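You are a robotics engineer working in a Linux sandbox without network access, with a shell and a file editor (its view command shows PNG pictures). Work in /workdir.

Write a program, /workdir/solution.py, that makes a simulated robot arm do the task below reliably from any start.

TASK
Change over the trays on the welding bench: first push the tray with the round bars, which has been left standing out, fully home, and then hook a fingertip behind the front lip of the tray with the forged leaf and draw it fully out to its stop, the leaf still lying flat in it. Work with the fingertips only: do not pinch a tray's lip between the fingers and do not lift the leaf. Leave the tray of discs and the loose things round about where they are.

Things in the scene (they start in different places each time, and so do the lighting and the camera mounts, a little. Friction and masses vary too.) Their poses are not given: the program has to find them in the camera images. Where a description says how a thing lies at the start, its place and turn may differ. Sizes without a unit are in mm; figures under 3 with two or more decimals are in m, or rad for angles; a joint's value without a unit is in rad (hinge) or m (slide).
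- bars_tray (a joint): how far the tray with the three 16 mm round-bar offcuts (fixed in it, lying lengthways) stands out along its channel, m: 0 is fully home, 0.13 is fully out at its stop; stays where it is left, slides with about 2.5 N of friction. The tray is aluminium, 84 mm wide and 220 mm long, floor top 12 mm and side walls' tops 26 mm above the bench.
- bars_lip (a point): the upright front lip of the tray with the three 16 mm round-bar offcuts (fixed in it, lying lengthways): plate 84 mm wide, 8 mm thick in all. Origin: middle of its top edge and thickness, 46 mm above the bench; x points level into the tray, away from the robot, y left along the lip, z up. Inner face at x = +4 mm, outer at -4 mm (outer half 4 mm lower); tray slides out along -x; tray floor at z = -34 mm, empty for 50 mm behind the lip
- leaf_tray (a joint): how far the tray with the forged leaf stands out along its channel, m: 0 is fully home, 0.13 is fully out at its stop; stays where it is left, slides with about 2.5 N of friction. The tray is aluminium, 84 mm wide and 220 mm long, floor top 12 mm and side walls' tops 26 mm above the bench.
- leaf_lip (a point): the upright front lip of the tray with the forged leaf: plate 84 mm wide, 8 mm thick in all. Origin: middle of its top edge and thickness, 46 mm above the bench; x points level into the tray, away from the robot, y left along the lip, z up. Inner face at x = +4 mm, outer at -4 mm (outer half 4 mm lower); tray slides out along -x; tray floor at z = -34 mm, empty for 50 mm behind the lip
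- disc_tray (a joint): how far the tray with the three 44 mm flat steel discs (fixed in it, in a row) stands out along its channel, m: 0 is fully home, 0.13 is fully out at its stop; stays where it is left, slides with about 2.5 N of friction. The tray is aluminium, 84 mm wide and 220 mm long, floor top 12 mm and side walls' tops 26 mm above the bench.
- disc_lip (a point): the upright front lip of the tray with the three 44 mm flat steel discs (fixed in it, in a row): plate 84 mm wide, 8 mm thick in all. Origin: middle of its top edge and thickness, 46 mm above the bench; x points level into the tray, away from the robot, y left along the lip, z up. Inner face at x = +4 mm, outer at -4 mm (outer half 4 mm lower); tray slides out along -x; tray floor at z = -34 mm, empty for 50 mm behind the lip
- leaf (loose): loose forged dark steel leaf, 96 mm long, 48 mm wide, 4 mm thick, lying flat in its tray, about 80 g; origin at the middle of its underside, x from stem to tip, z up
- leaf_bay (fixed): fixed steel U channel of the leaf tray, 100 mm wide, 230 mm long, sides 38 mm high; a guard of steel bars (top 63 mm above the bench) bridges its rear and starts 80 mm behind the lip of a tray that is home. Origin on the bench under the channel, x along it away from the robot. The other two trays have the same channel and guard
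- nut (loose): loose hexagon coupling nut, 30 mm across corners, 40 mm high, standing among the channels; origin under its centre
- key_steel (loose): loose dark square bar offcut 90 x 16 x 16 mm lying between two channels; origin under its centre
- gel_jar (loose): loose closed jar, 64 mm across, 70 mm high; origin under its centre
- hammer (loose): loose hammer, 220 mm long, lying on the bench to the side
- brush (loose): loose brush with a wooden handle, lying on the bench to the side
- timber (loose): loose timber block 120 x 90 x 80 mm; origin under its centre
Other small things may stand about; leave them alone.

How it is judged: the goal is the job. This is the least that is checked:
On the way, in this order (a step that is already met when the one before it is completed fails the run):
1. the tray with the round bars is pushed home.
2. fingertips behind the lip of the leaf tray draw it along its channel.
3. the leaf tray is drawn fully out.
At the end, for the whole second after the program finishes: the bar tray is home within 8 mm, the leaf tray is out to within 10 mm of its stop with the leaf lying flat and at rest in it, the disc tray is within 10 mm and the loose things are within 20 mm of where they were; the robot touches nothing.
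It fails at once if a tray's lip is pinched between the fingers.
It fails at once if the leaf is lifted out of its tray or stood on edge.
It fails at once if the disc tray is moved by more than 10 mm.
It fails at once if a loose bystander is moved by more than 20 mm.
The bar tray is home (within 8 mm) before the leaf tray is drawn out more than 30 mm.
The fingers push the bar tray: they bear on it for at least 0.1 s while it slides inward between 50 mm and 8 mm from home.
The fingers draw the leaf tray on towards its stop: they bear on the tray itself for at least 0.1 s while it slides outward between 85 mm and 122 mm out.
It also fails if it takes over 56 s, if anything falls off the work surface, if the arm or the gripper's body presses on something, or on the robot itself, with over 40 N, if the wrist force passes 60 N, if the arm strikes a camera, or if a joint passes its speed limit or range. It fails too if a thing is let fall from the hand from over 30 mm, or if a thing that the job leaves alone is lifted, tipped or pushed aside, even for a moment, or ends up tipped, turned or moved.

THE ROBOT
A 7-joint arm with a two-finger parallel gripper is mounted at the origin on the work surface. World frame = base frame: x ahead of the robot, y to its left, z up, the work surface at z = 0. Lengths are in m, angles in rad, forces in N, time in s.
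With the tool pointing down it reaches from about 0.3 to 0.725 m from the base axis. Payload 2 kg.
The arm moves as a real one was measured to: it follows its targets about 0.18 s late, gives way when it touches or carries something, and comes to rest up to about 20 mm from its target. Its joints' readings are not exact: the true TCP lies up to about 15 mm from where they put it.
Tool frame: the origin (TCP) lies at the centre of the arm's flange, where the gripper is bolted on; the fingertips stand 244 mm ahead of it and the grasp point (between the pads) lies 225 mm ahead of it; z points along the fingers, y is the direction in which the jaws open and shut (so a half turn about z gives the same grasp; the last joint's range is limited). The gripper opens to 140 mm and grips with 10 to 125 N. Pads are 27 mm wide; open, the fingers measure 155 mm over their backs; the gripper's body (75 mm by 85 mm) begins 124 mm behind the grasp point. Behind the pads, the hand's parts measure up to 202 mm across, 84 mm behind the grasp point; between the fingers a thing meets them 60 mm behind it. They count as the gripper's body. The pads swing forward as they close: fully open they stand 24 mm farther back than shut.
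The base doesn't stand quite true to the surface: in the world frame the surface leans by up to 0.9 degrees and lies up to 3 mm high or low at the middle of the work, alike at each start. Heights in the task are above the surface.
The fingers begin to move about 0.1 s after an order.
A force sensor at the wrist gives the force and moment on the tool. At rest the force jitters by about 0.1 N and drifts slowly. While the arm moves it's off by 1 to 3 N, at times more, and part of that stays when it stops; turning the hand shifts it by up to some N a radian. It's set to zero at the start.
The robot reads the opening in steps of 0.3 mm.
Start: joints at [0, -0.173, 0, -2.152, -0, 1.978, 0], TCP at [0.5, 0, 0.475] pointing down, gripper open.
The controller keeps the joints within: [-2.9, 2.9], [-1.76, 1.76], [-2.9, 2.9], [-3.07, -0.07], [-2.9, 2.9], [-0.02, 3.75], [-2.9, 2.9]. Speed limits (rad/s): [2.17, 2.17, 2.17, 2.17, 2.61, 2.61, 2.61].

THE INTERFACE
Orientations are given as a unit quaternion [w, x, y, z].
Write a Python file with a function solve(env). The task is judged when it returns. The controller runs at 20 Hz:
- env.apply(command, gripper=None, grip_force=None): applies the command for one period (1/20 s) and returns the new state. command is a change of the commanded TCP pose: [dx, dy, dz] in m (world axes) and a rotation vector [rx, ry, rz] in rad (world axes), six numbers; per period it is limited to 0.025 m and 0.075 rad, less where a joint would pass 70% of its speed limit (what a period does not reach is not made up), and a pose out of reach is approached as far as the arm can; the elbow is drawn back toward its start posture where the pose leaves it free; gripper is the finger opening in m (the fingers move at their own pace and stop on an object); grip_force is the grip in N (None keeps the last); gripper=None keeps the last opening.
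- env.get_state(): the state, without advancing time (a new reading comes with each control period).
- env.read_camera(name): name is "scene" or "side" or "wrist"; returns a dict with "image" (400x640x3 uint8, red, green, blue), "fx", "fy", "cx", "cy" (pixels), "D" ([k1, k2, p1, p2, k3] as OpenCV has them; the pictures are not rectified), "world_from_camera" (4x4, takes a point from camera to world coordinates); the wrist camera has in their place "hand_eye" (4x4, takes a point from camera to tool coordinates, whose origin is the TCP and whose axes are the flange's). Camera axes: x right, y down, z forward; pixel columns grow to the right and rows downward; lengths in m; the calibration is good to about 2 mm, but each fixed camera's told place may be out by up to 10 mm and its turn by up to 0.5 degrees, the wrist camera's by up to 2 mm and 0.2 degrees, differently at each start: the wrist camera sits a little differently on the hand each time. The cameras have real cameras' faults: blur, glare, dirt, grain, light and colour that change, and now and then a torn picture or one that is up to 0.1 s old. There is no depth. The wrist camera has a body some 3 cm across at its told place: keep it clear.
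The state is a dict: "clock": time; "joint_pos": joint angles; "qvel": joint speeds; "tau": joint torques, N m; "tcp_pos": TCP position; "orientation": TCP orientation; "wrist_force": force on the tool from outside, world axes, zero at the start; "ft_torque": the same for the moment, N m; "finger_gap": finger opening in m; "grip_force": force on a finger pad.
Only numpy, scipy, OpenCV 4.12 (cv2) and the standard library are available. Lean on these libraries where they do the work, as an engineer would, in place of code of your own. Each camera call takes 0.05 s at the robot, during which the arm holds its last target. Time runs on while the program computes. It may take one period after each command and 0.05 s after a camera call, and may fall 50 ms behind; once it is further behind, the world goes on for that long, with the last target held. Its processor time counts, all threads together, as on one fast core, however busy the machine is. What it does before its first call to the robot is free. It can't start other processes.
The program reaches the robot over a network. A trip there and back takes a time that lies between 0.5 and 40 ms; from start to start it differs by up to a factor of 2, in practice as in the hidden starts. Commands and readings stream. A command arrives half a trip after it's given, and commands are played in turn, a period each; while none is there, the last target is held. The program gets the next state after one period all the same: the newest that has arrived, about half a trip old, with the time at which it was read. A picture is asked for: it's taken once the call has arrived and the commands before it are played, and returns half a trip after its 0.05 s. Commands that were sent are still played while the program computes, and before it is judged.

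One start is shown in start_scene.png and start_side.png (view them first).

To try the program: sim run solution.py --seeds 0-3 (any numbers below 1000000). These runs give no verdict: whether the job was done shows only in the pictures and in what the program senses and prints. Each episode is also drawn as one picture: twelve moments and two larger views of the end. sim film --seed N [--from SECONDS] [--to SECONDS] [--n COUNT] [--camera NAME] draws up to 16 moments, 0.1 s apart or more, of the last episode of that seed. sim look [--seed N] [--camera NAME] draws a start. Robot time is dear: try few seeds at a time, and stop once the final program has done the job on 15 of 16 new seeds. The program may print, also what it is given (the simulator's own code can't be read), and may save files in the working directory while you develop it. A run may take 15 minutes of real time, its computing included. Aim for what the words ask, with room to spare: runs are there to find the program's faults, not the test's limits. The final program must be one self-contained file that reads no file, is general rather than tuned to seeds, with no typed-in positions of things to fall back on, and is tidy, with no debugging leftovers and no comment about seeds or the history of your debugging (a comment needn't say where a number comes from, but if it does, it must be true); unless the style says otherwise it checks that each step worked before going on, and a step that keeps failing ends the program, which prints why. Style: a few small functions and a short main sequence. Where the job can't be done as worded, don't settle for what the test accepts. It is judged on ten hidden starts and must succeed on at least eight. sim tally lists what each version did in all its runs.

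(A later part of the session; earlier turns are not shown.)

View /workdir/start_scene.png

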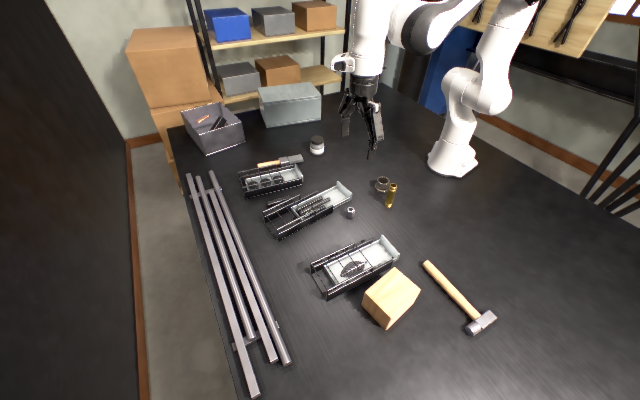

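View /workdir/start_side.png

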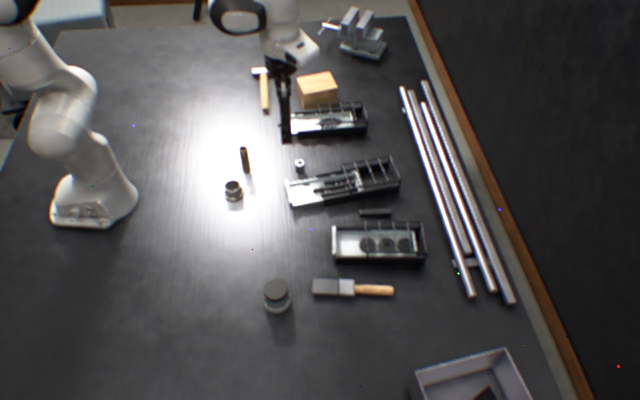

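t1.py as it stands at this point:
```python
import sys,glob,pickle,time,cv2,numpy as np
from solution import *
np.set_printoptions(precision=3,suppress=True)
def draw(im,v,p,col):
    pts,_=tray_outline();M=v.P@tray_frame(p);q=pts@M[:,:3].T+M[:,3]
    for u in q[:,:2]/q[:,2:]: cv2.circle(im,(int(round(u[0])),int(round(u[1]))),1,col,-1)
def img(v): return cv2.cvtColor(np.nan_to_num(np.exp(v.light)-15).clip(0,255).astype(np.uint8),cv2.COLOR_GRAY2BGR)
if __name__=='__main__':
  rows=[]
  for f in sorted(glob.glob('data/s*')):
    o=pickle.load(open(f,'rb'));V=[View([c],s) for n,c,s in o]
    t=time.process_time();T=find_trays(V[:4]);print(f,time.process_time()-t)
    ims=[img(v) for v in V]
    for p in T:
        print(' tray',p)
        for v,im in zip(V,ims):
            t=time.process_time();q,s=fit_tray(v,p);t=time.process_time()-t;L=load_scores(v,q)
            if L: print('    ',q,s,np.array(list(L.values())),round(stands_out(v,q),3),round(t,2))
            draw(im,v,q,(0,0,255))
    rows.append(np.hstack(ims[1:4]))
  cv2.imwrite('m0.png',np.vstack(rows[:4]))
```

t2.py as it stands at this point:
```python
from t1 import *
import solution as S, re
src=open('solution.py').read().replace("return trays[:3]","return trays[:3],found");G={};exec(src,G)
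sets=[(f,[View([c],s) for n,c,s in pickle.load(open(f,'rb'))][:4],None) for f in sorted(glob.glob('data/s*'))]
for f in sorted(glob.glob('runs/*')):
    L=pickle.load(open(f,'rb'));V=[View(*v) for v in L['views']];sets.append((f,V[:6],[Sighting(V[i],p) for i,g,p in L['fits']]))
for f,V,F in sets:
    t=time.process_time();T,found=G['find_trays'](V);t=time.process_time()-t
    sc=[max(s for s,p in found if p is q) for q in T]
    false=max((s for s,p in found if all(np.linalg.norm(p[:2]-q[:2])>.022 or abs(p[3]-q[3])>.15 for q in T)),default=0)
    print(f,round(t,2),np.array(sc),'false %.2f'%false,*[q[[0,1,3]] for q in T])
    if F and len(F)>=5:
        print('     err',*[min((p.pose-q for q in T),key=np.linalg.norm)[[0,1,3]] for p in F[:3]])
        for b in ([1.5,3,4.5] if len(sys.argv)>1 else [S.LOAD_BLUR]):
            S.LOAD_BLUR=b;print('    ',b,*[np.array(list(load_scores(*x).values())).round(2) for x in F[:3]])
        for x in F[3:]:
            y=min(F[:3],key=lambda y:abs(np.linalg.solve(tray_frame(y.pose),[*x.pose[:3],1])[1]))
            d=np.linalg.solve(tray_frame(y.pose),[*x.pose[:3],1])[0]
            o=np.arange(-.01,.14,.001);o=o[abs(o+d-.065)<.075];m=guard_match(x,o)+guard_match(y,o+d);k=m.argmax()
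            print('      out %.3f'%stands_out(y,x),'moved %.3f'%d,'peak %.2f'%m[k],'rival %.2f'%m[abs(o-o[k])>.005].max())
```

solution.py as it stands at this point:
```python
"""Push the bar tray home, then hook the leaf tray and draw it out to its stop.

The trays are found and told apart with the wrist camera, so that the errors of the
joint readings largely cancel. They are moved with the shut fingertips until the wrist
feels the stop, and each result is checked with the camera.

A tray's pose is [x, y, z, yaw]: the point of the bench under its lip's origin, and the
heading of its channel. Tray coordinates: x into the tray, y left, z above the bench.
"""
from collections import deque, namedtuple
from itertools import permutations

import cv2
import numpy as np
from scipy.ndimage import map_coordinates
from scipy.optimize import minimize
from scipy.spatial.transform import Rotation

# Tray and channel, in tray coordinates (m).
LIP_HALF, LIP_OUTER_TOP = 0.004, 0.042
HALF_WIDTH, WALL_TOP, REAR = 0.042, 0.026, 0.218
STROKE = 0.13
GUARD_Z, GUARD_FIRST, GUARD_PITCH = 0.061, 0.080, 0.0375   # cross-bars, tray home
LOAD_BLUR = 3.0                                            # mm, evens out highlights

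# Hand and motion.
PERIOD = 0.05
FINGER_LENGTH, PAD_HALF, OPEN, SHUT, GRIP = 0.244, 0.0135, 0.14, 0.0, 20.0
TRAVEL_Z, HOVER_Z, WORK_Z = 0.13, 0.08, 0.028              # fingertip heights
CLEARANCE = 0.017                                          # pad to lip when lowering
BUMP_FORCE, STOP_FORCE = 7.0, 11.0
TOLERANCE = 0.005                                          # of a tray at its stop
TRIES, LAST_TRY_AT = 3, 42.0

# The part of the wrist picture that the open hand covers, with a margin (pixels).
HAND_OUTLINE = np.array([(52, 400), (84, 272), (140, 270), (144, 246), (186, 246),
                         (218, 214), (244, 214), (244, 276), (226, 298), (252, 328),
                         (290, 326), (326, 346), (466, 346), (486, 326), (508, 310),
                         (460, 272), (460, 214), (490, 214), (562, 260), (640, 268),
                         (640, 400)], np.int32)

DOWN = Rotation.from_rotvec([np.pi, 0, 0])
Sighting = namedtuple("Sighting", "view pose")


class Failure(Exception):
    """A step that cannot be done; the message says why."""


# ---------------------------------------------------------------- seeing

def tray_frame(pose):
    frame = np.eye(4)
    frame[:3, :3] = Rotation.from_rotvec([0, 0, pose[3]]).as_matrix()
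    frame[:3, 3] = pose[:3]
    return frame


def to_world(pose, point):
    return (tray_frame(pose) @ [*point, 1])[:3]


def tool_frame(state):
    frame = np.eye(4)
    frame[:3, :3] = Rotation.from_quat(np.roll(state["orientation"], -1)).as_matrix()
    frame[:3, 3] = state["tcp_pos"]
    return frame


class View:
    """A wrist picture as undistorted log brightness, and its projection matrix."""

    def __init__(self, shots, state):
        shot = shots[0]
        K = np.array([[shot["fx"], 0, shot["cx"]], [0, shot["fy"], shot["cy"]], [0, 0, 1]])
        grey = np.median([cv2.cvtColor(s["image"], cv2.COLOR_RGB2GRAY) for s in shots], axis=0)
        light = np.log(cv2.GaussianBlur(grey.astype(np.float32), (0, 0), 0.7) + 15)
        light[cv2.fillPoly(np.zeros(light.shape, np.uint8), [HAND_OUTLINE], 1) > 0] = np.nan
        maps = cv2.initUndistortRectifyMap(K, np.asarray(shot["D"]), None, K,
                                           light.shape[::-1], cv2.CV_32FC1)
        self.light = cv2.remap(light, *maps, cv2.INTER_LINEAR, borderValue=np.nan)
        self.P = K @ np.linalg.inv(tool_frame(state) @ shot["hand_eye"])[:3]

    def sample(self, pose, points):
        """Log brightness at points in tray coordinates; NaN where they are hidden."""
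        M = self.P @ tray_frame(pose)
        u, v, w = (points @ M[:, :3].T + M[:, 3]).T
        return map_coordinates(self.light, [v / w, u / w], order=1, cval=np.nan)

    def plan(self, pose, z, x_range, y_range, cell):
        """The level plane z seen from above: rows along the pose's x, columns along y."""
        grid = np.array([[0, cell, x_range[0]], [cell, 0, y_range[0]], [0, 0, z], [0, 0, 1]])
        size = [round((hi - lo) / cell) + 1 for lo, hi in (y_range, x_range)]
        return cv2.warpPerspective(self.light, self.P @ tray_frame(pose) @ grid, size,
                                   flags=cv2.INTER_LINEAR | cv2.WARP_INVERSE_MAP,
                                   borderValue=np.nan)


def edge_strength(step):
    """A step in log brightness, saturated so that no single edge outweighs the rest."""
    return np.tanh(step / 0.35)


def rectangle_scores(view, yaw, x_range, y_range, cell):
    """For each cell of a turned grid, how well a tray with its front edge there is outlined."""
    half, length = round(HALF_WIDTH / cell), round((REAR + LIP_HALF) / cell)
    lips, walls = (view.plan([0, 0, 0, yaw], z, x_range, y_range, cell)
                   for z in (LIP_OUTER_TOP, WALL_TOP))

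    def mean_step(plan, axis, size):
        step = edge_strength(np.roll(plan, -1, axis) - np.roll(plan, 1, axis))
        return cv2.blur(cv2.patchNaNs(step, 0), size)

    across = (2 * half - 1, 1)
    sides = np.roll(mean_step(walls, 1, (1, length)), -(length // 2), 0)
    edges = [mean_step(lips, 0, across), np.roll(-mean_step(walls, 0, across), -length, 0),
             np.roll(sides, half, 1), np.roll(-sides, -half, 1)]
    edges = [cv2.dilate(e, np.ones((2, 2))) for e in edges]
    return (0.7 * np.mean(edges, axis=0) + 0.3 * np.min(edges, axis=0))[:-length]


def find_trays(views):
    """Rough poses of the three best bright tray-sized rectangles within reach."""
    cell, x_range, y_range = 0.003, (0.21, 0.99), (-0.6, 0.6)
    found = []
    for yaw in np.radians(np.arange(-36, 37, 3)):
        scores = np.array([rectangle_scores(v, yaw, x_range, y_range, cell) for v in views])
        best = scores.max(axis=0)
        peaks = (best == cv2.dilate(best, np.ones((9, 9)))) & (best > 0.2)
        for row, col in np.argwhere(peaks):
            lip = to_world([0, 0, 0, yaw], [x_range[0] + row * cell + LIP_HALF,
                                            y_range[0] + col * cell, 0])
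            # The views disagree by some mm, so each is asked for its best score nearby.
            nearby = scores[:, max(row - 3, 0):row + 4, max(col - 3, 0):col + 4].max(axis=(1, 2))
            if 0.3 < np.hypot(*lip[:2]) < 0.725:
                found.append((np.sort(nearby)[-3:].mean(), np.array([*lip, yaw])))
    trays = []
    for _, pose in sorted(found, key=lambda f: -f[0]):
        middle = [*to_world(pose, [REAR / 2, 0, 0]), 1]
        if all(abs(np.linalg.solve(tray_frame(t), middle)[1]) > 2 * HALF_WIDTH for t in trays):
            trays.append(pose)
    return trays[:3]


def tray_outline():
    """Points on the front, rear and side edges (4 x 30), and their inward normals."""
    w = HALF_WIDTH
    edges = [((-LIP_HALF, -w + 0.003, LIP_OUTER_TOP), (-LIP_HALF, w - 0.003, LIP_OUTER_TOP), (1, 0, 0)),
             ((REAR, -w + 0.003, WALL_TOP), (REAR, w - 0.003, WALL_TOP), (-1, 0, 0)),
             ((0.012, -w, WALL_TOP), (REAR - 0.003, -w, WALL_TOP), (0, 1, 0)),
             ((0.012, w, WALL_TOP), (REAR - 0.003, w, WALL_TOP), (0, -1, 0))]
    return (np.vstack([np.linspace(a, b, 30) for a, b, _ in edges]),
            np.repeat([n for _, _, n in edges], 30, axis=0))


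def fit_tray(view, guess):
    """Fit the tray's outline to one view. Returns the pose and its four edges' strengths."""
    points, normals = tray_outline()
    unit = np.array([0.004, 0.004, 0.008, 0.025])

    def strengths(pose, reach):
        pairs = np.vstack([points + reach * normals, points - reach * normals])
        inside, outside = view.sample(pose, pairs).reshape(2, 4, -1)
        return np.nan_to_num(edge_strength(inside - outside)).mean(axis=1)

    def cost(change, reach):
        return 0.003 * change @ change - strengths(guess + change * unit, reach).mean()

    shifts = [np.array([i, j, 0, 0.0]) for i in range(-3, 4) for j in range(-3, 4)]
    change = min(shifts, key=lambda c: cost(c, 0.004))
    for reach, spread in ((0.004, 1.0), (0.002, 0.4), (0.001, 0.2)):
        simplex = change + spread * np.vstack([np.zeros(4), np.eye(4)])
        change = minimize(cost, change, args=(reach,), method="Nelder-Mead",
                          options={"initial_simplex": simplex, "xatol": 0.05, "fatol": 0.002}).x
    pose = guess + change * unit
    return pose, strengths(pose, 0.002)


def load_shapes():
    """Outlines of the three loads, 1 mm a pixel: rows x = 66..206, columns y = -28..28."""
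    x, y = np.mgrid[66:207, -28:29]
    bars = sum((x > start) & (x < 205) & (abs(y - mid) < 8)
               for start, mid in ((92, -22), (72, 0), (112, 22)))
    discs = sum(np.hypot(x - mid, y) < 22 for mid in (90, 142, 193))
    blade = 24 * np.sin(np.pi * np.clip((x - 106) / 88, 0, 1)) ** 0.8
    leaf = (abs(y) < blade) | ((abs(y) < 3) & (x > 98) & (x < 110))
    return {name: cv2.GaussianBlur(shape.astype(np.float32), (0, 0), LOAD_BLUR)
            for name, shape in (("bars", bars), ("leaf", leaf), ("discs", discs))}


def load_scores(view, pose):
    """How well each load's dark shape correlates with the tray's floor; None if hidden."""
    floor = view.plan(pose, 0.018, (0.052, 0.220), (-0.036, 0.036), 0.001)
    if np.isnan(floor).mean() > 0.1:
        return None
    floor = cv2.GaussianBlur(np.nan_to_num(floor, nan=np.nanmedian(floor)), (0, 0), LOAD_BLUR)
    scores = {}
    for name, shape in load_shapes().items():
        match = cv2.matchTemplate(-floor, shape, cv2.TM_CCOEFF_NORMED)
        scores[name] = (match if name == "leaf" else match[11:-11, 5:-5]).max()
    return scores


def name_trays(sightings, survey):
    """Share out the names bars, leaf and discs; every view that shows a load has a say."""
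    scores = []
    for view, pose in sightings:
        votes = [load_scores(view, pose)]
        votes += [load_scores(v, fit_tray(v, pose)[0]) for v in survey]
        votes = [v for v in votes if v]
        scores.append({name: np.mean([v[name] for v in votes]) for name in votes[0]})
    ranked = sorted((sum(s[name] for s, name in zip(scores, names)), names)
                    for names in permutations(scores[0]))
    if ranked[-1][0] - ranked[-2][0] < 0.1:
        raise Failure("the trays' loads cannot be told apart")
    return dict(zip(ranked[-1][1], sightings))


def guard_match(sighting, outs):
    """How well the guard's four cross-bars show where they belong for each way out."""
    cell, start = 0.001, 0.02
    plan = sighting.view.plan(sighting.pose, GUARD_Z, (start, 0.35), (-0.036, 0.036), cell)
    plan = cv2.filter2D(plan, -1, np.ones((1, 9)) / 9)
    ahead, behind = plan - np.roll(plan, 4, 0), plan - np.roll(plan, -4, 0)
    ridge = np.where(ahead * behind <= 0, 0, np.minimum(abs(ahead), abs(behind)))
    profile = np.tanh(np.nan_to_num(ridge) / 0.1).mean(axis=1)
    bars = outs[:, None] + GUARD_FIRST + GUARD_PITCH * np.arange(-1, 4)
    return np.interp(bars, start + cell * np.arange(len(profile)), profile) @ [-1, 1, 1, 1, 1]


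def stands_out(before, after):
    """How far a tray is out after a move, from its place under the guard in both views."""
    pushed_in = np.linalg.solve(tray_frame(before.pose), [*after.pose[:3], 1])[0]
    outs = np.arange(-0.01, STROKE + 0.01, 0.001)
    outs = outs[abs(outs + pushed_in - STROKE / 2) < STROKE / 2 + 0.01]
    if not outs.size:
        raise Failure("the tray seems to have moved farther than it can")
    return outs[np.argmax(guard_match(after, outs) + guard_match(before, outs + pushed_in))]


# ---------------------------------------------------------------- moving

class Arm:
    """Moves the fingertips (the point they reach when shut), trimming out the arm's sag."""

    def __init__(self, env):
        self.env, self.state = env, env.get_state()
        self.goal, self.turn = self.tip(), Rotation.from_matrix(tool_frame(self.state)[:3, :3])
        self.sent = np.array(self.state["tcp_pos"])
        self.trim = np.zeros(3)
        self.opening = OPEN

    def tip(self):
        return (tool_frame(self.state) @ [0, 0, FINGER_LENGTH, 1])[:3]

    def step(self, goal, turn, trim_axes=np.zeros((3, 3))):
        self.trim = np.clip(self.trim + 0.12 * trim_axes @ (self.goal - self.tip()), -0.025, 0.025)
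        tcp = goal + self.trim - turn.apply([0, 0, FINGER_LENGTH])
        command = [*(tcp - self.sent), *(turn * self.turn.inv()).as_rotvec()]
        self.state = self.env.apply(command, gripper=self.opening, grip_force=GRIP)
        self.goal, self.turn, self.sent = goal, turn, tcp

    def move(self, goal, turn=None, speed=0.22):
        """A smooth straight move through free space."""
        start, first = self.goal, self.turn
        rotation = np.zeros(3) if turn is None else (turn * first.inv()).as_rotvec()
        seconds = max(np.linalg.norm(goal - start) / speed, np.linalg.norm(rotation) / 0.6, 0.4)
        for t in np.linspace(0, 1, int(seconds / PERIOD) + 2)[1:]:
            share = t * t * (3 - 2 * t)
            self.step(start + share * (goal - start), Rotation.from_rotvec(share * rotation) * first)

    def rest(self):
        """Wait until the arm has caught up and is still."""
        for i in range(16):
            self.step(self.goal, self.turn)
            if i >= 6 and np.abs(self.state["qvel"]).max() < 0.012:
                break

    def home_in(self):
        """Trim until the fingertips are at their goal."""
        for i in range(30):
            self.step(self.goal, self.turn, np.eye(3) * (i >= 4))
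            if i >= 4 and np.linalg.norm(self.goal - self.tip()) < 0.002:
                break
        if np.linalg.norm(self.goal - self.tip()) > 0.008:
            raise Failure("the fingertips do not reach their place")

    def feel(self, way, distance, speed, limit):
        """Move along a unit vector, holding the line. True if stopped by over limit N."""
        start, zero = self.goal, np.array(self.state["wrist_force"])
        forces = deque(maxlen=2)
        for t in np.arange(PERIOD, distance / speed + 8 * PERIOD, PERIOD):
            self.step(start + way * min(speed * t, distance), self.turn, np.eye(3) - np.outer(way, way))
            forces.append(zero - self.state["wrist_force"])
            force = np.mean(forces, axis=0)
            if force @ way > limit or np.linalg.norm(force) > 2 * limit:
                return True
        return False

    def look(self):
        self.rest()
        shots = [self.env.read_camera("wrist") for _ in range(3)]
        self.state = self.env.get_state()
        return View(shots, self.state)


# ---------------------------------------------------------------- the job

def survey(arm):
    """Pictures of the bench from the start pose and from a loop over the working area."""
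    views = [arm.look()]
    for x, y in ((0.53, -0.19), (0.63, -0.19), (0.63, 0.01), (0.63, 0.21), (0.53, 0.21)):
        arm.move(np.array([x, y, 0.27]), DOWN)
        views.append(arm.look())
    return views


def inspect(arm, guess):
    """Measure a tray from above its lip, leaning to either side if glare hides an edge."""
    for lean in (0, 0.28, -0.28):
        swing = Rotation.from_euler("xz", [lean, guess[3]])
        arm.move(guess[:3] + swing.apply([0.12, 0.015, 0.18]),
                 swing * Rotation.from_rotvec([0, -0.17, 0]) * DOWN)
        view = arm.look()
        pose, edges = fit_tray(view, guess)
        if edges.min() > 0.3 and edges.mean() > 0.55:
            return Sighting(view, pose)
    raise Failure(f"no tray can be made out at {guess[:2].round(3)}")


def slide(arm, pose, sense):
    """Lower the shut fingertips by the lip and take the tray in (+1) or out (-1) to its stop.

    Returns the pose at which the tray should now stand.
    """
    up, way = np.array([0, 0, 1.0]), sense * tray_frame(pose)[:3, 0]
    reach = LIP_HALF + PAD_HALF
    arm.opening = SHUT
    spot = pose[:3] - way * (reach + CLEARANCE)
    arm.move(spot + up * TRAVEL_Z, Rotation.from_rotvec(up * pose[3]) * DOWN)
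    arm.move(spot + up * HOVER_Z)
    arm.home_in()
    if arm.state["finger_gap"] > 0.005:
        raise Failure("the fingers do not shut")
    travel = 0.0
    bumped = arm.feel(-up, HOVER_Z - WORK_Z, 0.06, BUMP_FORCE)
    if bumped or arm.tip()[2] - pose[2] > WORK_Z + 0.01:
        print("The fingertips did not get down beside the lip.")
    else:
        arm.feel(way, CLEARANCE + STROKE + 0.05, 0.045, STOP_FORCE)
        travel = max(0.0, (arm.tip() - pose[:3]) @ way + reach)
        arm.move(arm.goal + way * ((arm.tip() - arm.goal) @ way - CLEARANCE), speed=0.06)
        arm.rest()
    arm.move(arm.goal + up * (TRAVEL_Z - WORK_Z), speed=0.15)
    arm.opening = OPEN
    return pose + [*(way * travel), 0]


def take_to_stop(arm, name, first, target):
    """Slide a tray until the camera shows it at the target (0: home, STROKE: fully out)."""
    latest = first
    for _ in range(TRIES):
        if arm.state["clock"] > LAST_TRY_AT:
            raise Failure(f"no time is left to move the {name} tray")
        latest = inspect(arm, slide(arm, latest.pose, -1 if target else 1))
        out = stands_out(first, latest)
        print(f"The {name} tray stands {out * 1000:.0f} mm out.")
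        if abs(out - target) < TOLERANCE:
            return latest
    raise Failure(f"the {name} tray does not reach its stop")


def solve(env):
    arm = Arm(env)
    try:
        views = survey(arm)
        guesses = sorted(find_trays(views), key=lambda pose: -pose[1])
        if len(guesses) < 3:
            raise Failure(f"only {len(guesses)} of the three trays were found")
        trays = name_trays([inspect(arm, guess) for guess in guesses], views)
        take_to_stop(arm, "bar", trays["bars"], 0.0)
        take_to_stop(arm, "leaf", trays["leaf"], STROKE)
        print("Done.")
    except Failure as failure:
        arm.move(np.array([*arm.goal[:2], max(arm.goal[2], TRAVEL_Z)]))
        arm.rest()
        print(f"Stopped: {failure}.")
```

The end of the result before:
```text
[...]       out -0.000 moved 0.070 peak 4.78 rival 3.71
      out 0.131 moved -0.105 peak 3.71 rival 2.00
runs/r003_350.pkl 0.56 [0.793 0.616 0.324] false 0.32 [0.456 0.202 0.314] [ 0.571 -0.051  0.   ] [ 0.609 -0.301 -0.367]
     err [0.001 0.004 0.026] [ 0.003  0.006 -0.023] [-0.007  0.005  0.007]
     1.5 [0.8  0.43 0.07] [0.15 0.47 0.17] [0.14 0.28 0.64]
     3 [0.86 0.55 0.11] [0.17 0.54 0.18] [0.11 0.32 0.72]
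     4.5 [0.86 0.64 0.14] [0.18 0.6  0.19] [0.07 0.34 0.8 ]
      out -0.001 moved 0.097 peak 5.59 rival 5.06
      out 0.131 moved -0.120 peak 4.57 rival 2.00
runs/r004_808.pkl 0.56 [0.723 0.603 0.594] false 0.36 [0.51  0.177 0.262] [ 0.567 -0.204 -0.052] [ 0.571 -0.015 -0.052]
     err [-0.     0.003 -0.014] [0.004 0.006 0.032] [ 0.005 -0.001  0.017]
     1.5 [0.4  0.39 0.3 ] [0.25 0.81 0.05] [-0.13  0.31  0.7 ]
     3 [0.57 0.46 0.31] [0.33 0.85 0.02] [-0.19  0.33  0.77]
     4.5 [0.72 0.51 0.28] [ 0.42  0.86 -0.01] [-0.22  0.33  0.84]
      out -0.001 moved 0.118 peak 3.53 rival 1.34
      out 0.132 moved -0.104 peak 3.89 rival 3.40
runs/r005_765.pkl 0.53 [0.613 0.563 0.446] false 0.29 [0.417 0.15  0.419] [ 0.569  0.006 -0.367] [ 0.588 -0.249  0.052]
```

```bash
cd /workdir; sed -i 's/LOAD_BLUR = 3.0/LOAD_BLUR = 4.5/' solution.py
python3 - <<'E'
s=open('t2.py').read()
s=s.replace("'rival %.2f'%m[abs(o-o[k])>.005].max())","'rival %.2f'%m[abs(o-o[k])>.005].max(),o[abs(o-o[k])>.005][m[abs(o-o[k])>.005].argmax()].round(3), m[max(k-6,0):k+7].round(1))")
s=s.replace("    print(f,round","""    lane=lambda q,p: abs(np.linalg.solve(tray_frame(q),[*to_world(p,[REAR/2,0,0]),1])[1])<=.084
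    wrong=[(s,p) for s,p in found if all(np.linalg.norm(p[:2]-q[:2])>.022 or abs(p[3]-q[3])>.15 for q in T)]
    false=max([s for s,p in wrong if not any(lane(q,p) for q in T)],default=0)
    sc=[sc,[max([s for s,p in wrong if lane(q,p)],default=0) for q in T]]
    print(f,round""").replace("np.array(sc),","*np.array(sc),")
open('t2.py','w').write(s)
E
python3 t2.py; sed -i 's/np.sort(nearby)\[-3:\]/np.sort(nearby)[-2:]/' solution.py; python3 t2.py | grep false
```

```text
data/s1_916167.pkl 0.38 [0.766 0.564 0.539] [0.351 0.269 0.335] false 0.24 [ 0.511 -0.026  0.314] [0.58  0.17  0.314] [ 0.606 -0.206 -0.052]
data/s2_488950.pkl 0.39 [0.587 0.572 0.534] [0.33 0.32 0.27] false 0.00 [ 0.429  0.258 -0.314] [ 0.582 -0.064 -0.105] [ 0.579 -0.199 -0.052]
data/s3_488786.pkl 0.38 [0.852 0.646 0.557] [0.4   0.313 0.292] false 0.24 [ 0.49   0.098 -0.052] [ 0.59  -0.143 -0.262] [ 0.508  0.309 -0.209]
data/s4_958749.pkl 0.39 [0.794 0.464 0.46 ] [0.455 0.229 0.258] false 0.17 [0.482 0.049 0.157] [0.578 0.232 0.052] [ 0.553 -0.299 -0.052]
data/s5_495051.pkl 0.38 [0.658 0.443 0.429] [0.365 0.334 0.273] false 0.20 [ 0.513 -0.001  0.209] [ 0.551  0.268 -0.105] [ 0.375 -0.232  0.105]
data/s6_187482.pkl 0.39 [0.607 0.536 0.491] [0.289 0.298 0.276] false 0.21 [ 0.462 -0.216 -0.157] [ 0.62  -0.007  0.052] [0.538 0.261 0.   ]
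runs/r000_143.pkl 0.56 [0.671 0.583 0.563] [0.302 0.292 0.337] false 0.22 [ 0.5   -0.26  -0.314] [ 0.604  0.149 -0.052] [ 0.537 -0.017  0.052]
     err [-0.003  0.005 -0.033] [-0.003  0.005 -0.031] [-0.008  0.008 -0.018]
     4.5 [0.08 0.45 0.97] [0.28 0.95 0.09] [0.83 0.66 0.16]
      out -0.000 moved 0.063 peak 4.43 rival 3.04 0.036 [1.6 2.2 1.9 1.2 2.2 3.9 4.4 3.8 2.3 1.4 1.4 1.2 1.1]
      out 0.130 moved -0.108 peak 3.92 rival 1.30 0.118 [0.8 1.  0.8 0.7 1.3 2.8 3.9 3.8 2.2 1.1 0.9 1.1 0.9]
runs/r001_698.pkl 0.59 [0.733 0.567 0.521] [0.362 0.284 0.336] false 0.17 [ 0.531  0.274 -0.262] [ 0.571 -0.203 -0.262] [ 0.551  0.07  -0.052]
     err [ 0.     0.006 -0.004] [-0.002 -0.002  0.036] [-0.002  0.001  0.016]
     4.5 [0.87 0.62 0.06] [0.2  0.89 0.15] [-0.05  0.39  0.93]
      out -0.001 moved 0.088 peak 5.91 rival 5.03 0.036 [0.8 1.1 1.4 1.1 1.5 4.6 5.9 5.4 4.1 1.8 1.7 1.7 1.6]
      out 0.130 moved -0.105 peak 5.26 rival 1.44 0.114 [0.7 0.7 0.5 0.5 1.4 4.5 5.3 4.4 2.3 1.2 1.  0.7 0.7]
runs/r002_784.pkl 0.59 [0.538 0.455 0.453] [0.255 0.255 0.276] false 0.18 [ 0.554 -0.227 -0.052] [ 0.64  -0.036  0.   ] [ 0.599  0.212 -0.105]
     err [-0.001 -0.     0.031] [0.003 0.002 0.008] [-0.001 -0.     0.028]
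     4.5 [0.26 0.9  0.15] [-0.04  0.38  0.92] [0.82 0.55 0.14]
      out -0.000 moved 0.070 peak 4.78 rival 3.71 0.037 [0.9 0.8 1.  1.  1.3 2.9 4.8 4.4 3.2 2.1 1.6 1.3 0.7]
      out 0.131 moved -0.105 peak 3.71 rival 2.00 0.095 [0.6 0.4 0.3 0.6 1.7 3.  3.7 2.9 2.  1.1 0.5 0.5 0.7]
runs/r003_350.pkl 0.56 [0.793 0.616 0.324] [0.316 0.288 0.229] false 0.19 [0.456 0.202 0.314] [ 0.571 -0.051  0.   ] [ 0.609 -0.301 -0.367]
     err [0.001 0.004 0.026] [ 0.003  0.006 -0.023] [-0.007  0.005  0.007]
     4.5 [0.86 0.64 0.14] [0.18 0.6  0.19] [0.07 0.34 0.8 ]
      out -0.001 moved 0.097 peak 5.59 rival 5.06 0.036 [1.2 1.8 1.6 1.2 1.7 4.3 5.6 5.2 3.  1.4 1.6 1.5 1.1]
      out 0.131 moved -0.120 peak 4.57 rival 2.00 0.125 [2.  1.8 1.4 1.  3.2 4.6 4.6 2.5 0.6 1.1 1.6 1.5 0.8]
runs/r004_808.pkl 0.55 [0.723 0.603 0.594] [0.288 0.321 0.362] false 0.27 [0.51  0.177 0.262] [ 0.567 -0.204 -0.052] [ 0.571 -0.015 -0.052]
     err [-0.     0.003 -0.014] [0.004 0.006 0.032] [ 0.005 -0.001  0.017]
     4.5 [0.72 0.51 0.28] [ 0.42  0.86 -0.01] [-0.22  0.33  0.84]
      out -0.001 moved 0.118 peak 3.53 rival 1.34 -0.008 [1.  0.6 0.8 1.6 2.3 2.7 3.5 3.3 3.2 3.5 2.7 2.  1. ]
      out 0.132 moved -0.104 peak 3.89 rival 3.40 0.094 [0.5 0.4 0.8 1.3 2.2 3.3 3.9 3.1 2.  1.1 0.5 0.5 0.4]
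runs/r005_765.pkl 0.57 [0.613 0.563 0.446] [0.294 0.287 0.294] false 0.21 [0.417 0.15  0.419] [ 0.569  0.006 -0.367] [ 0.588 -0.249  0.052]
data/s1_916167.pkl 0.37 [0.879 0.722 0.644] [0.416 0.341 0.395] false 0.26 [ 0.511 -0.026  0.314] [0.58  0.17  0.314] [ 0.606 -0.206 -0.052]
data/s2_488950.pkl 0.39 [0.744 0.69  0.631] [0.41  0.373 0.316] false 0.00 [ 0.429  0.258 -0.314] [ 0.582 -0.064 -0.105] [ 0.579 -0.199 -0.052]
data/s3_488786.pkl 0.38 [0.857 0.814 0.688] [0.422 0.384 0.366] false 0.25 [ 0.49   0.098 -0.052] [ 0.59  -0.143 -0.262] [ 0.508  0.309 -0.209]
data/s4_958749.pkl 0.4 [0.842 0.639 0.561] [0.499 0.307 0.32 ] false 0.19 [0.482 0.049 0.157] [0.578 0.232 0.052] [ 0.553 -0.299 -0.052]
data/s5_495051.pkl 0.39 [0.738 0.555 0.465] [0.389 0.441 0.299] false 0.22 [ 0.513 -0.001  0.209] [ 0.551  0.268 -0.105] [ 0.375 -0.232  0.105]
data/s6_187482.pkl 0.38 [0.758 0.657 0.629] [0.346 0.362 0.362] false 0.22 [ 0.462 -0.216 -0.157] [ 0.62  -0.007  0.052] [0.538 0.261 0.   ]
runs/r000_143.pkl 0.57 [0.721 0.699 0.663] [0.32  0.323 0.392] false 0.24 [ 0.5   -0.26  -0.314] [ 0.604  0.149 -0.052] [ 0.537 -0.017  0.052]
runs/r001_698.pkl 0.58 [0.841 0.643 0.582] [0.377 0.313 0.361] false 0.18 [ 0.531  0.274 -0.262] [ 0.571 -0.203 -0.262] [ 0.551  0.07  -0.052]
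runs/r002_784.pkl 0.57 [0.607 0.544 0.541] [0.297 0.313 0.329] false 0.21 [ 0.554 -0.227 -0.052] [ 0.64  -0.036  0.   ] [ 0.599  0.212 -0.105]
runs/r003_350.pkl 0.55 [0.825 0.638 0.396] [0.342 0.312 0.277] false 0.24 [0.456 0.202 0.314] [ 0.571 -0.051  0.   ] [ 0.609 -0.301 -0.367]
runs/r004_808.pkl 0.58 [0.873 0.665 0.644] [0.303 0.345 0.398] false 0.28 [0.51  0.177 0.262] [ 0.567 -0.204 -0.052] [ 0.571 -0.015 -0.052]
runs/r005_765.pkl 0.53 [0.72 0.6  0.47] [0.314 0.302 0.331] false 0.22 [0.417 0.15  0.419] [ 0.569  0.006 -0.367] [ 0.588 -0.249  0.052]
```

```bash
cd /workdir; cat > t3.py <<'E'
from t1 import *
ims=[]
for f in sorted(glob.glob('runs/*'))[:5]:
    L=pickle.load(open(f,'rb'));V=[View(*v) for v in L['views']];F=[Sighting(V[i],p) for i,g,p in L['fits']]
    for x in F:
        pl=x.view.plan(x.pose,GUARD_Z,(-.02,.38),(-.058,.058),.001);lo,hi=np.nanpercentile(pl,[1,99])
        ims.append(np.nan_to_num((pl-lo)/(hi-lo)*255).clip(0,255).astype(np.uint8))
ims+= [ims[0]*0]
im=np.vstack([np.hstack(ims[:13]),np.hstack(ims[13:26])]);cv2.imwrite('m0.png',cv2.resize(im,None,fx=1.3,fy=1.3))
E
python3 t3.py
```

View /workdir/m0.png

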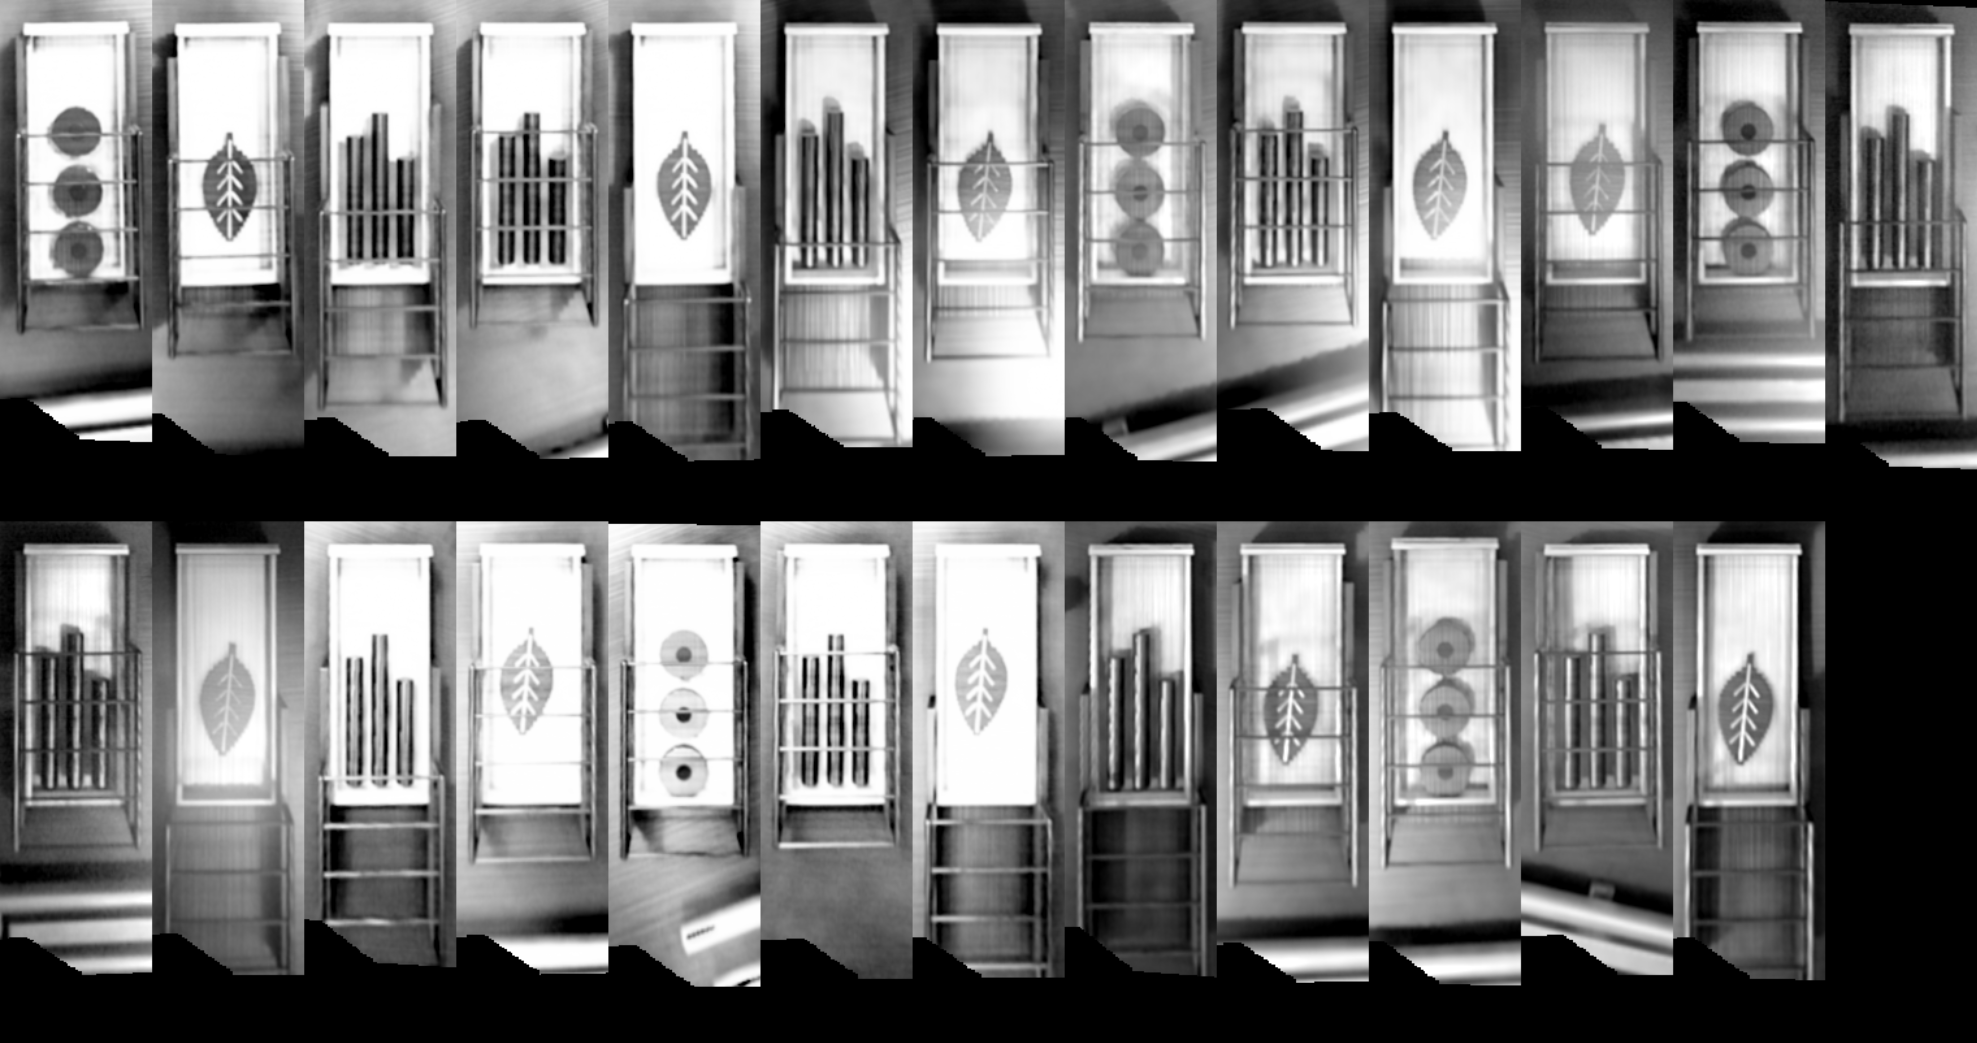

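```bash
cd /workdir; python3 - <<'E'
s=open('solution.py').read()
s=s.replace("np.arange(-1, 4)","np.arange(-1, 5)").replace("@ [-1, 1, 1, 1, 1]","@ [-1, 2, 1, 1, 1, 1]").replace("(start, 0.35)","(start, 0.38)")
s=s.replace('''"""How well the guard's four cross-bars show where they belong for each way out."""''','''"""For each way out, how well the guard's five cross-bars show where they belong.

    The first bar, with a gap before it, tells the true match from one a pitch away.
    """''')
s=s.replace("((0.53, -0.19), (0.63, -0.19), (0.63, 0.01), (0.63, 0.21), (0.53, 0.21))","((0.57, -0.27), (0.63, -0.14), (0.63, 0.02), (0.63, 0.17), (0.57, 0.29))")
s=s.replace("so each is asked for its best score nearby.","so each gives its best score nearby.")
open('solution.py','w').write(s)
E
python3 t2.py | grep ' out'
```

```text
      out -0.000 moved 0.063 peak 5.80 rival 3.69 0.037 [1.8 2.7 2.8 2.4 3.3 4.9 5.8 5.2 3.3 1.6 1.8 1.6 1.5]
      out 0.130 moved -0.108 peak 5.08 rival 1.51 0.135 [1.  1.1 1.  1.  1.8 3.7 5.1 5.  3.2 1.5 1.4 1.5 1.3]
      out -0.001 moved 0.088 peak 8.47 rival 6.55 0.036 [0.9 1.2 1.6 1.4 2.7 6.3 8.5 7.6 5.4 2.2 2.1 2.1 2.3]
      out 0.130 moved -0.105 peak 7.75 rival 2.48 0.114 [1.2 1.1 0.7 0.8 2.3 6.7 7.8 6.5 3.5 1.9 1.4 1.1 1. ]
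      out -0.000 moved 0.070 peak 6.34 rival 4.64 0.037 [1.1 0.9 1.1 1.1 1.6 3.7 6.3 6.  4.3 2.9 2.  1.8 1.1]
      out 0.131 moved -0.105 peak 5.61 rival 2.37 0.115 [0.8 0.5 0.3 0.8 2.6 4.7 5.6 4.2 2.6 1.2 0.7 0.8 1. ]
      out -0.001 moved 0.097 peak 7.43 rival 6.73 0.036 [1.6 2.4 2.1 1.6 2.8 5.7 7.4 6.8 3.9 2.2 2.5 2.3 1.5]
      out 0.130 moved -0.120 peak 6.10 rival 2.52 0.135 [2.  2.5 2.1 1.9 1.8 4.5 6.1 5.9 3.6 1.3 2.  2.5 2.1]
      out -0.001 moved 0.118 peak 4.92 rival 1.66 -0.008 [1.2 0.7 0.9 2.2 3.4 3.9 4.9 4.6 4.3 4.3 2.9 2.4 1.4]
      out 0.132 moved -0.104 peak 5.46 rival 3.98 0.094 [0.7 0.5 1.  1.9 3.3 5.  5.5 4.1 2.5 1.4 0.8 0.8 0.7]
```

```bash
cd /workdir; python3 - <<'E'
s=open('solution.py').read()
s=s.replace('''def stands_out(before, after):
    """How far a tray is out after a move, from its place under the guard in both views."""''','''def stands_out(before, after, felt_stop=None):
    """How far a tray is out after a move, from its place under the guard in both views.

    Glare can hide the first cross-bar; a stop that the wrist felt then settles the pitch.
    """''')
s=s.replace('''    return outs[np.argmax(guard_match(after, outs) + guard_match(before, outs + pushed_in))]
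''','''    match = guard_match(after, outs) + guard_match(before, outs + pushed_in)
    if felt_stop is not None:
        match += abs(outs - felt_stop) < GUARD_PITCH / 2
    return outs[match.argmax()]
''')
s=s.replace("Returns the pose at which the tray should now stand.","Returns the pose at which the tray should now stand, and whether a stop was felt.")
s=s.replace("    travel = 0.0\n","    travel, stopped = 0.0, False\n").replace("        arm.feel(way, CLEAR","        stopped = arm.feel(way, CLEAR")
s=s.replace("return pose + [*(way * travel), 0]","return pose + [*(way * travel), 0], stopped")
s=s.replace('''        latest = inspect(arm, slide(arm, latest.pose, -1 if target else 1))
        out = stands_out(first, latest)
''','''        expected, stopped = slide(arm, latest.pose, -1 if target else 1)
        latest = inspect(arm, expected)
        out = stands_out(first, latest, target if stopped else None)
''')
s=s.replace("3, 42.0","3, 41.5")
s=s.replace('''        take_to_stop(arm, "leaf", trays["leaf"], STROKE)
''','''        loads = load_scores(*take_to_stop(arm, "leaf", trays["leaf"], STROKE))
        if not loads or max(loads, key=loads.get) != "leaf":
            raise Failure("the leaf cannot be seen lying in its tray")
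''')
s=s.replace("TRIES, LAST_TRY_AT = 3, 41.5","TRIES, LAST_TRY_AT = 3, 41.5                               # a try takes up to 14 s of the 56")
open('solution.py','w').write(s)
E
cat solution.py devtail.py > dev.py; sim run dev.py --seeds 126;  sim run dev.py --seeds 114; sim run dev.py --seeds 5; sim run dev.py --seeds 138
```

```text
seed 126: ran (45.63 s, 0.88 s of it while the program computed)
  peaks (forces smoothed over 0.04 s; joint_speed as a share of its limit): {'wrist_N': 15.76, 'joint_speed': 0.59}
  printed:
      inspect t=10.8 1 [ 0.4165  0.1514 -0.0057  0.4309] d [-0.0046  0.0033 -0.0057  0.012 ] [0.98 0.95 0.97 0.99] {'bars': 0.86, 'leaf': 0.55, 'discs': 0.23}
      inspect t=13.2 1 [ 0.5728  0.0101 -0.0059 -0.3618] d [ 0.0009  0.0047 -0.0059  0.0047] [0.99 0.62 0.98 0.98] {'bars': -0.08, 'leaf': 0.26, 'discs': 0.77}
      inspect t=16.6 2 [ 0.5812 -0.2469 -0.0074  0.0744] d [-0.0006  0.002  -0.0074  0.022 ] [0.97 0.8  0.82 0.94] {'bars': -0.12, 'leaf': 0.24, 'discs': 0.32}
      feel t=22.2 False moved 0.0513 err [-0.0003  0.0002  0.0014] F [-0.1 -0.  -0.3]
      feel t=25.6 True moved 0.1085 err [-0.0361 -0.0178 -0.    ] F [-10.3  -7.3   6.9]
      inspect t=29.0 1 [ 0.5005  0.1892 -0.0046  0.4269] d [ 0.001  -0.0003  0.001  -0.004 ] [0.99 0.92 0.92 0.97] {'bars': 0.86, 'leaf': 0.52, 'discs': 0.1}
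    The bar tray stands -1 mm out.
      feel t=34.5 False moved 0.0477 err [-0.003   0.001   0.0052] F [-0.2  0.1  0.4]
      feel t=38.6 True moved 0.1361 err [0.043  0.005  0.0006] F [11.8  3.4 -3. ]
      inspect t=43.1 2 [ 0.4556 -0.2549 -0.0067  0.0688] d [-0.004   0.0011  0.0007 -0.0056] [0.9  0.53 0.73 0.96] {'bars': -0.16, 'leaf': 0.24, 'discs': 0.29}
    The leaf tray stands 132 mm out.
    Stopped: the leaf cannot be seen lying in its tray.
    /workdir/runs/r006_631.pkl
seed 126 drawn, picture: /workdir/pics/film_14_126.png
1 run
seed 114: ran (40.07 s, 0.95 s of it while the program computed)
  peaks (forces smoothed over 0.04 s; joint_speed as a share of its limit): {'wrist_N': 15.07, 'joint_speed': 0.55}
  printed:
      inspect t=10.9 1 [ 0.5966  0.1773 -0.0044 -0.0021] d [-0.0014 -0.0057 -0.0044 -0.0021] [0.89 0.89 0.79 0.39] {'bars': 0.31, 'leaf': 0.8, 'discs': -0.06}
      inspect t=12.6 1 [ 0.5406 -0.0123 -0.0057  0.0394] d [ 0.001   0.0045 -0.0057 -0.0129] [0.98 0.93 0.99 0.56] {'bars': 0.71, 'leaf': 0.45, 'discs': 0.13}
      inspect t=16.1 2 [ 0.6215 -0.2299 -0.0072 -0.1702] d [-0.0022  0.0008 -0.0072  0.0393] [0.98 0.96 0.9  0.72] {'bars': 0.37, 'leaf': 0.4, 'discs': 0.72}
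      feel t=20.8 False moved 0.0463 err [-0.     -0.      0.0042] F [0.4 0.1 0.1]
      feel t=23.8 True moved 0.0969 err [-0.0381 -0.0031  0.001 ] F [-11.3  -1.8   6.5]
      inspect t=27.4 1 [ 0.6217 -0.0104 -0.0039  0.0391] d [ 0.0013 -0.0012  0.0018 -0.0004] [0.98 0.87 0.94 0.31] {'bars': 0.69, 'leaf': 0.48, 'discs': 0.14}
    The bar tray stands 1 mm out.
      feel t=31.6 False moved 0.0481 err [-0.0029 -0.001   0.0047] F [-0.1 -0.  -0.1]
      feel t=35.3 True moved 0.1175 err [0.0461 0.0002 0.0014] F [11.7  1.4 -5.4]
      inspect t=38.7 1 [ 0.4961  0.1879 -0.0054  0.0036] d [ 0.003   0.0104 -0.001   0.0057] [0.98 0.97 0.99 0.76] {'bars': 0.34, 'leaf': 0.85, 'discs': 0.1}
    The leaf tray stands 131 mm out.
    Done.
    /workdir/runs/r007_279.pkl
seed 114 drawn, picture: /workdir/pics/film_15_114.png
1 run
seed 5: ran (39.62 s, 1.1 s of it while the program computed)
  peaks (forces smoothed over 0.04 s; joint_speed as a share of its limit): {'wrist_N': 15.1, 'joint_speed': 0.41}
  printed:
      inspect t=11.1 1 [ 0.5532  0.2697 -0.0047 -0.0909] d [-0.0041 -0.0005 -0.0047  0.0139] [0.98 0.98 0.9  0.77] {'bars': 0.37, 'leaf': 0.92, 'discs': 0.05}
      inspect t=13.0 1 [ 0.5117  0.0022 -0.0054  0.2137] d [ 0.0012  0.004  -0.0054  0.0043] [0.99 0.99 0.95 0.49] {'bars': 0.14, 'leaf': 0.43, 'discs': 0.91}
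      inspect t=15.3 1 [ 0.3715 -0.234  -0.0062  0.1208] d [-0.0015  0.0043 -0.0062  0.0161] [0.99 0.99 0.99 0.89] {'bars': 0.86, 'leaf': 0.63, 'discs': 0.14}
      feel t=19.4 False moved 0.0508 err [-0.0002 -0.0001  0.0021] F [ 0.3 -0.  -0. ]
      feel t=23.4 True moved 0.1436 err [-0.0385 -0.0056  0.0005] F [-10.7  -4.3   1.4]
      inspect t=26.9 1 [ 0.4949 -0.2206 -0.0051  0.1207] d [-0.002  -0.0019  0.0012 -0.0001] [0.99 0.98 0.96 0.62] {'bars': 0.89, 'leaf': 0.63, 'discs': 0.11}
    The bar tray stands -0 mm out.
      feel t=31.2 False moved 0.0496 err [ 0.0001 -0.0011  0.0032] F [ 0.  -0.5  0.1]
      feel t=34.9 True moved 0.1229 err [ 0.0415 -0.0032  0.0006] F [12.2 -0.1 -5.5]
      inspect t=38.2 1 [ 0.4504  0.279  -0.0052 -0.0798] d [ 0.0024 -0.0003 -0.0005  0.011 ] [0.98 0.99 0.98 0.89] {'bars': 0.36, 'leaf': 0.95, 'discs': 0.12}
    The leaf tray stands 131 mm out.
    Done.
    /workdir/runs/r008_894.pkl
seed 5 drawn, picture: /workdir/pics/film_16_5.png
1 run
seed 138: ran (40.78 s, 0.97 s of it while the program computed)
  peaks (forces smoothed over 0.04 s; joint_speed as a share of its limit): {'wrist_N': 15.42, 'joint_speed': 0.37}
  printed:
      inspect t=11.2 1 [ 0.603   0.2148 -0.0097  0.0124] d [ 0.002   0.0048 -0.0097  0.0124] [0.98 0.37 0.96 0.56] {'bars': -0.03, 'leaf': 0.39, 'discs': 0.93}
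      inspect t=13.4 1 [ 0.5496 -0.1053 -0.004  -0.0461] d [ 0.0016  0.0045 -0.004   0.0062] [0.97 0.94 0.95 0.36] {'bars': 0.23, 'leaf': 0.73, 'discs': 0.2}
      inspect t=15.5 1 [ 0.449  -0.2492 -0.0037 -0.5221] d [-0.0044  0.0056 -0.0037  0.0015] [0.96 0.92 0.94 0.49] {'bars': 0.82, 'leaf': 0.62, 'discs': 0.14}
      feel t=19.4 False moved 0.0472 err [-0.0003 -0.0004  0.0037] F [-0.  -0.2 -0. ]
      feel t=22.5 True moved 0.0997 err [-0.0353  0.0186  0.0005] F [-11.5   2.8   6.5]
      inspect t=27.6 2 [ 0.5184 -0.2893 -0.0068 -0.5178] d [-0.0022  0.0011 -0.0031  0.0043] [0.95 0.87 0.8  0.57] {'bars': 0.84, 'leaf': 0.68, 'discs': 0.19}
    The bar tray stands -0 mm out.
      feel t=32.1 False moved 0.0490 err [-0.0044  0.0007  0.0043] F [-0.1 -0.6 -0.1]
      feel t=35.9 True moved 0.1255 err [ 0.0434 -0.0002  0.0009] F [11.9  2.3 -5.7]
      inspect t=39.4 1 [ 0.4364 -0.0977 -0.005  -0.0501] d [-0.0003  0.0025 -0.0011 -0.004 ] [0.98 0.96 0.99 0.76] {'bars': 0.4, 'leaf': 0.75, 'discs': 0.17}
    The leaf tray stands 131 mm out.
    Done.
    /workdir/runs/r009_730.pkl
seed 138 drawn, picture: /workdir/pics/film_17_138.png
1 run
```

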